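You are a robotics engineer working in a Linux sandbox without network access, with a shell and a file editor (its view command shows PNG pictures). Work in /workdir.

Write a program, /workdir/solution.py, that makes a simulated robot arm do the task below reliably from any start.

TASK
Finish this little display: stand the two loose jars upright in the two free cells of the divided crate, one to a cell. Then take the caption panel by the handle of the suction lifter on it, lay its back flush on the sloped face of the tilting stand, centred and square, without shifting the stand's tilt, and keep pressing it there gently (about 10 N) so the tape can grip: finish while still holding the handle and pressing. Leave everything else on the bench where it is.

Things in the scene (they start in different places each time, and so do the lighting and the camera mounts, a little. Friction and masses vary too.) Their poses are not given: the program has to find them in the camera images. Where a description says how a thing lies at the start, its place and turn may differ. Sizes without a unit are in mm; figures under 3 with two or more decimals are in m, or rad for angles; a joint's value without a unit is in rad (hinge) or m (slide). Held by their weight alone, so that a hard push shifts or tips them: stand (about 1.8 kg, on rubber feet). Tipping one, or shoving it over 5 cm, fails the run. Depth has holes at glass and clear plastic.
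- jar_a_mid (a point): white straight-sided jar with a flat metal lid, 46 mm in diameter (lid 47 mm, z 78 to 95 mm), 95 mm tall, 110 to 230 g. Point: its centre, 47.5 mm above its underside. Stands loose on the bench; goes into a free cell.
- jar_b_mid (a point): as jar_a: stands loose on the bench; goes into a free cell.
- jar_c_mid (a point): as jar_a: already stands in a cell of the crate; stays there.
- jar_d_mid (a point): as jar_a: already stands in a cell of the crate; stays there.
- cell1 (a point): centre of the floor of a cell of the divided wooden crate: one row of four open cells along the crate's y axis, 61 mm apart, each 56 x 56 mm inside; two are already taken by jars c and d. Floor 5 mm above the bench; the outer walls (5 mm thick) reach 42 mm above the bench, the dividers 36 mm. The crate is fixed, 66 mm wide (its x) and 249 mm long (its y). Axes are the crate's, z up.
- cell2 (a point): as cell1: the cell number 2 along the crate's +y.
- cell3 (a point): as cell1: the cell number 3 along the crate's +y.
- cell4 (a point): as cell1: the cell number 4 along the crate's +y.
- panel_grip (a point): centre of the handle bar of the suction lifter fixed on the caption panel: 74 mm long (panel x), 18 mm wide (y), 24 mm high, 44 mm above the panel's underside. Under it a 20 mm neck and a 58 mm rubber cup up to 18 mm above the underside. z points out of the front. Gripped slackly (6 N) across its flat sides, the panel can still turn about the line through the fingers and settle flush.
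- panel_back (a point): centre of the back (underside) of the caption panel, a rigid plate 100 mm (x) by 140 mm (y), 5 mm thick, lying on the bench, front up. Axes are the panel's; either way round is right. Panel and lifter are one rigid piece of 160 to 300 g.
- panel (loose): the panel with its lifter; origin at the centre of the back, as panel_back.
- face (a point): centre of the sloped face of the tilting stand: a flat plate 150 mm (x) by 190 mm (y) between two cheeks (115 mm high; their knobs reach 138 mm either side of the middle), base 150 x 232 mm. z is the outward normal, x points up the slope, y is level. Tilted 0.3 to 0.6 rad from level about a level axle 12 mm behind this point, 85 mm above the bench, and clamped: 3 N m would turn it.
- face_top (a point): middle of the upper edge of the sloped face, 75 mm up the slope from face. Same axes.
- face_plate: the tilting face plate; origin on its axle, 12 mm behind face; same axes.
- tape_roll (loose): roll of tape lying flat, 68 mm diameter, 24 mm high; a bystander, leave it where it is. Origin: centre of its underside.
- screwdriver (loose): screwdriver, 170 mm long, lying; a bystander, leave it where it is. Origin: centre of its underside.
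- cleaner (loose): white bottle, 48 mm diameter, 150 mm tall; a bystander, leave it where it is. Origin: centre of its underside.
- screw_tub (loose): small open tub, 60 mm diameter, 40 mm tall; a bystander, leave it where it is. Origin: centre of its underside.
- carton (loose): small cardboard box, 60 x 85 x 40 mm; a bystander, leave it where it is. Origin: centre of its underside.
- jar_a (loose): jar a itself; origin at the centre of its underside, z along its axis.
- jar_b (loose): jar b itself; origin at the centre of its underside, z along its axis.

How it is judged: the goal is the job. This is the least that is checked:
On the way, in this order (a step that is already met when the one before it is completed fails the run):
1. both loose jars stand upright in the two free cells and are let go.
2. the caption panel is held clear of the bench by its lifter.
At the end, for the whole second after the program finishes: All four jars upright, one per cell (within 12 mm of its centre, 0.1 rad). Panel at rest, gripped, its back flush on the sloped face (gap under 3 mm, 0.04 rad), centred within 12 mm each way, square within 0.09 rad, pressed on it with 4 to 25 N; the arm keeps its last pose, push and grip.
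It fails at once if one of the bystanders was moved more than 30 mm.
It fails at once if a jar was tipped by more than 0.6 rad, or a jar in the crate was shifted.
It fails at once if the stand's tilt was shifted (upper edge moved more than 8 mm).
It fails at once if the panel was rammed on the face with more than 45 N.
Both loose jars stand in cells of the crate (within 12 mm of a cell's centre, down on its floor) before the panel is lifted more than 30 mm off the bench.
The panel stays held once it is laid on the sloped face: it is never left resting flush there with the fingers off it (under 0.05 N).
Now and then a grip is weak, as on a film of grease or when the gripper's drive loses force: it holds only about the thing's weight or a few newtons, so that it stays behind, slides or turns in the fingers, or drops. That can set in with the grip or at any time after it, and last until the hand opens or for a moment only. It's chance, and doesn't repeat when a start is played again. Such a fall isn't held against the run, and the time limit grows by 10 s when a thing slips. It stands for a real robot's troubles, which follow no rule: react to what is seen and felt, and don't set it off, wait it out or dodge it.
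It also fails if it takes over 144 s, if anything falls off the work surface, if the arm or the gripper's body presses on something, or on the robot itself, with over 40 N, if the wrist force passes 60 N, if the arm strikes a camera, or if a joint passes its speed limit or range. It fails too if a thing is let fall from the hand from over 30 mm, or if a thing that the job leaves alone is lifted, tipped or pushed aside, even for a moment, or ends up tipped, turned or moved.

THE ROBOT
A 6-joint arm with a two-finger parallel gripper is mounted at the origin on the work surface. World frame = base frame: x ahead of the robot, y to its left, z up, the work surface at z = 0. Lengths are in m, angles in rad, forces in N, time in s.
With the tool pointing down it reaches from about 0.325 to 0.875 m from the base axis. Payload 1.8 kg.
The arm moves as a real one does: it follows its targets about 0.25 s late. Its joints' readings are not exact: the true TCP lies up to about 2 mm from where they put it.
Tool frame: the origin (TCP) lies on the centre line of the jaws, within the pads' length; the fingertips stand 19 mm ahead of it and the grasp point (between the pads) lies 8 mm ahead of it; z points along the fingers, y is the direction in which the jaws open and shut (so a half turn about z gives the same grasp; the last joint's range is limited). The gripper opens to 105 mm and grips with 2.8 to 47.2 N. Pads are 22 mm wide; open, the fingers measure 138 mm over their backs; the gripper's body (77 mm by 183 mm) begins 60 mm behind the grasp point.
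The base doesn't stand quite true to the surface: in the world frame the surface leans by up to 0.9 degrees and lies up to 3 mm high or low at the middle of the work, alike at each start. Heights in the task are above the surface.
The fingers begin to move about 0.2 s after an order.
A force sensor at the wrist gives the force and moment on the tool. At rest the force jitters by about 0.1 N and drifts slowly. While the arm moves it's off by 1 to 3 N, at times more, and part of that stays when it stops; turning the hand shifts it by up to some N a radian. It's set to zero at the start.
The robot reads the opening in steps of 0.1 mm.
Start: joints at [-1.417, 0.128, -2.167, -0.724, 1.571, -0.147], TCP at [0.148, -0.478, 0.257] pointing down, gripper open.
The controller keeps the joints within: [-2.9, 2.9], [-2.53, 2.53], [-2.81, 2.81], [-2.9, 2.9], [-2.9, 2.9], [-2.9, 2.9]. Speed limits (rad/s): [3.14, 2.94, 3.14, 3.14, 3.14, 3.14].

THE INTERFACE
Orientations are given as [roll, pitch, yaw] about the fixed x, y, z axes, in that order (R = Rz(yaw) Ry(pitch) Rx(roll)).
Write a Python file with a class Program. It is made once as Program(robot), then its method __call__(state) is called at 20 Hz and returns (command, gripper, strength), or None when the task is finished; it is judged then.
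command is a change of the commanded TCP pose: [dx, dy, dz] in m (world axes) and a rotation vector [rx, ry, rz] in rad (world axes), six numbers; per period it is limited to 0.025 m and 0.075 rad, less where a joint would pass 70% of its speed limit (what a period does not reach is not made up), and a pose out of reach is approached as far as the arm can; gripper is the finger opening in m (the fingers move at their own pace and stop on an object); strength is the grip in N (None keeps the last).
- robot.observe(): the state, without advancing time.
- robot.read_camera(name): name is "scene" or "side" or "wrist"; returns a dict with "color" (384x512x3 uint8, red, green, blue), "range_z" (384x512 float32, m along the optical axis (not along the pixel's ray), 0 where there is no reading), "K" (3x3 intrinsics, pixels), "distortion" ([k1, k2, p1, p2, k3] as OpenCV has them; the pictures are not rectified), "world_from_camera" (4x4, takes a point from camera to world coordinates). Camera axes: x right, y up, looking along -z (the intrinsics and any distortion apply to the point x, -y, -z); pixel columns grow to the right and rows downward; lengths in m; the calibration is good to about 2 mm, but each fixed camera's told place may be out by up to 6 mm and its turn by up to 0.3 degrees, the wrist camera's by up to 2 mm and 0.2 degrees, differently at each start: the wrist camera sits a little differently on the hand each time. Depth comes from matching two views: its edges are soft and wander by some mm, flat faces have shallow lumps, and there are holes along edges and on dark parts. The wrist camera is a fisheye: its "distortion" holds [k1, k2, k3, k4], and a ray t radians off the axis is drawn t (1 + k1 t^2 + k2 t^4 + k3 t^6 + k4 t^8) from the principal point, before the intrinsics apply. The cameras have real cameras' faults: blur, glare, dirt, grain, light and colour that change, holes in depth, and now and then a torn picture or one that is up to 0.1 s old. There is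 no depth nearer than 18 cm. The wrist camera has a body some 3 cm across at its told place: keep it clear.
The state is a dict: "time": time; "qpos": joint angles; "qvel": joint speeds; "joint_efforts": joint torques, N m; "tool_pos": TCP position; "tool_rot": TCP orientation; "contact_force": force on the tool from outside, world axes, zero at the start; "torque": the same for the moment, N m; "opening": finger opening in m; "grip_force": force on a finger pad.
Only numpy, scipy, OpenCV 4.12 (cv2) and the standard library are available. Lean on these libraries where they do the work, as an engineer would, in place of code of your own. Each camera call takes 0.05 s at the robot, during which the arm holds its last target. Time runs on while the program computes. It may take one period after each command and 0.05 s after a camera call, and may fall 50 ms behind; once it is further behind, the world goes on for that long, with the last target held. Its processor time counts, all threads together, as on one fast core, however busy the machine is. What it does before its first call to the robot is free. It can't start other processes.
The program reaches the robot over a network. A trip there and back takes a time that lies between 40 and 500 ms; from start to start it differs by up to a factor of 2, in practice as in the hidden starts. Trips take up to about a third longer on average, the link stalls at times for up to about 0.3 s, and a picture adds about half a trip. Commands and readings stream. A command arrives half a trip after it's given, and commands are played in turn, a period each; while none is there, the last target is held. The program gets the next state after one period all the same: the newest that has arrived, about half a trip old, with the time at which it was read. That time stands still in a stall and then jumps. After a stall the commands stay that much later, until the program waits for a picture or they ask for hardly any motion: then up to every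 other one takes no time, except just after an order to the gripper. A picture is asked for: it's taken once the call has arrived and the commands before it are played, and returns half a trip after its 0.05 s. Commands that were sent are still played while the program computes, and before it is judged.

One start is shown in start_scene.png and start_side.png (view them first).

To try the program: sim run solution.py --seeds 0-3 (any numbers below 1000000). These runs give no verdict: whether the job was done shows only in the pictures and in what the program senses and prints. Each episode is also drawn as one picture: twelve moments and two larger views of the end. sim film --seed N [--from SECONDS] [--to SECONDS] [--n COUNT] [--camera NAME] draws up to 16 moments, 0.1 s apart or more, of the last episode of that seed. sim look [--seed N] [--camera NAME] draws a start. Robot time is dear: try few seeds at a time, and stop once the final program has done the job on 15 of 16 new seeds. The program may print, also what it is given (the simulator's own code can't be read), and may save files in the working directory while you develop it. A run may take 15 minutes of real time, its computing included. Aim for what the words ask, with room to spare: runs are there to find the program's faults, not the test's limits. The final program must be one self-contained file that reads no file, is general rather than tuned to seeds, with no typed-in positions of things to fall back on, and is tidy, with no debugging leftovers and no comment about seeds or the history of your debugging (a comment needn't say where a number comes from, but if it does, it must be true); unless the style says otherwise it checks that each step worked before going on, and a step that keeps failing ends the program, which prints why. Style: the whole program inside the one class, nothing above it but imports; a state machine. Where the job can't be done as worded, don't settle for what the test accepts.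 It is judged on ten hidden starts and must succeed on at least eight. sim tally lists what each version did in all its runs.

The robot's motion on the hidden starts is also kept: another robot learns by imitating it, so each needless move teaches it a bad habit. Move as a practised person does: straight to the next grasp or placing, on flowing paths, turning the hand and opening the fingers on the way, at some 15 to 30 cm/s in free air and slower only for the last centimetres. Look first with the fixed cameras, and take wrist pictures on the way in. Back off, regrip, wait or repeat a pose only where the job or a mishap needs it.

View /workdir/start_scene.png

View /workdir/start_side.png

```bash
cd /workdir; ls -la; sim --help; sim run --help; sim film --help; sim look --help; nproc; python3 -c "import scipy,numpy,cv2;print(scipy.__version__,numpy.__version__,cv2.__version__)"; python3 -c "import matplotlib"
```

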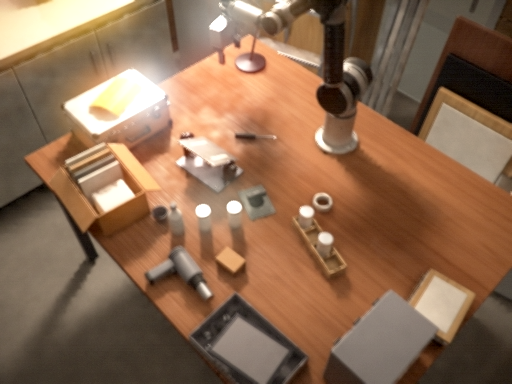

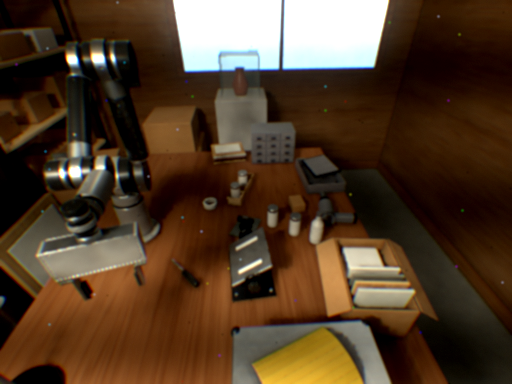

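```text
total 520
drwxr-xr-x  3 agent agent   4096 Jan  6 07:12 .
drwxr-xr-x 23 root  root    4096 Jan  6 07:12 ..
drwxr-xr-x  2 agent agent   4096 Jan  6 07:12 pics
-rw-r--r--  1 agent agent 282721 Jan  1  1970 start_scene.png
-rw-r--r--  1 agent agent 230269 Jan  1  1970 start_side.png
usage: sim [-h] {run,look,film,tally} ...

positional arguments:
  {run,look,film,tally}

options:
  -h, --help            show this help message and exit
usage: sim run [-h] [--seeds SEEDS] [--film] program

positional arguments:
  program

options:
  -h, --help     show this help message and exit
  --seeds SEEDS
  --film
usage: sim film [-h] [--seed SEED] [--from START] [--to STOP] [--n N]
                [--camera CAMERA]

options:
  -h, --help       show this help message and exit
  --seed SEED
  --from START
  --to STOP
  --n N
  --camera CAMERA
usage: sim look [-h] [--seed SEED] [--camera CAMERA]

options:
  -h, --help       show this help message and exit
  --seed SEED
  --camera CAMERA
4
1.16.1 2.3.5 4.12.0
Traceback (most recent call last):
  File "<string>", line 1, in <module>
    import matplotlib
ModuleNotFoundError: No module named 'matplotlib'
```

```bash
cd /workdir; mkdir -p data dev; cat > dev/cap.py <<'E'
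import numpy as np, pickle, time, os
class Program:
    def __init__(s, robot):
        s.r=robot
    def __call__(s, st):
        d={'state':st}
        for n in ['scene','side','wrist']:
            d[n]=s.r.read_camera(n); print(n, s.r.observe()['time'])
        d['scene2']=s.r.read_camera('scene');d['side2']=s.r.read_camera('side')
        i=0
        while os.path.exists(f'/workdir/data/cap{i}.pkl'): i+=1
        pickle.dump(d,open(f'/workdir/data/cap{i}.pkl','wb'))
        print(i,st)
        for n in ['scene','side','wrist']: print(n,d[n]['K'],d[n]['distortion'],d[n]['world_from_camera'], d[n].keys())
        return None
E
time sim run dev/cap.py --seeds 0; ls data pics
```

```text
seed 0: ran (5.08 s)
  peaks (forces smoothed over 0.04 s; joint_speed as a share of its limit): {'wrist_N': 0.01, 'joint_speed': 0.0}
  printed:
    scene 0.5167
    side 1.2833
    wrist 2.025
    0 {'time': 0.0, 'qpos': array([-1.41671764,  0.12878743, -2.16784901, -0.72373217,  1.57080705,
           -0.14676017]), 'qvel': array([ 0.00061419, -0.00020912, -0.00096041,  0.00025902, -0.00069473,
           -0.00039208]), 'joint_efforts': array([-1.50904986e-01, -2.53074654e+01,  1.92352139e+01, -3.29597078e+00,
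           -1.47357408e-02,  3.24362892e-03]), 'tool_pos': array([ 0.14806707, -0.47703765,  0.25660962]), 'tool_rot': array([-3.14127380e+00,  2.08371193e-03, -1.26995715e+00]), 'contact_force': array([0., 0., 0.]), 'torque': array([-3.43765761e-05, -4.83689408e-04,  2.92588753e-04]), 'grip_force': 0.0, 'opening': 0.10536000000000001}
    scene [[484.64   0.   251.66]
     [  0.   484.64 201.02]
     [  0.     0.     1.  ]] [0.0078 0.     0.     0.     0.    ] [[-0.71957089 -0.55373872  0.41903599  1.22138502]
     [ 0.69441329 -0.57623657  0.4309775   0.75330076]
     [ 0.00281493  0.60110302  0.79916658  1.45753434]
     [ 0.          0.          0.          1.        ]] dict_keys(['color', 'range_z', 'K', 'distortion', 'world_from_camera'])
    side [[269.71428571   0.         259.38571429]
     [  0.         269.71428571 206.35714286]
     [  0.           0.           1.        ]] [-0.015  0.     0.     0.     0.   ] [[ 0.9993349   0.02510283 -0.02645003  0.48786092]
     [-0.03630575  0.61702796 -0.7861033  -0.8901736 ]
     [-0.00341301  0.78654075  0.61752895  0.81662591]
     [ 0.          0.          0.          1.        ]] dict_keys(['color', 'range_z', 'K', 'distortion', 'world_from_camera'])
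    wrist [[197.712    0.     253.836 ]
     [  0.     197.7952 193.4904]
     [  0.       0.       1.    ]] [-0.0218   0.00162 -0.00095 -0.00025] [[-9.55682719e-01  2.83722334e-01  7.85632150e-02  1.46363640e-01]
     [-2.94397063e-01 -9.21885433e-01 -2.51907954e-01 -5.51927298e-01]
     [ 9.54371008e-04 -2.63872858e-01  9.64556999e-01  3.90472275e-01]
     [ 0.00000000e+00  0.00000000e+00  0.00000000e+00  1.00000000e+00]] dict_keys(['color', 'range_z', 'K', 'distortion', 'world_from_camera'])
1 run
data:
cap0.pkl

pics:

real	0m4.543s
user	0m0.022s
sys	0m0.004s
```

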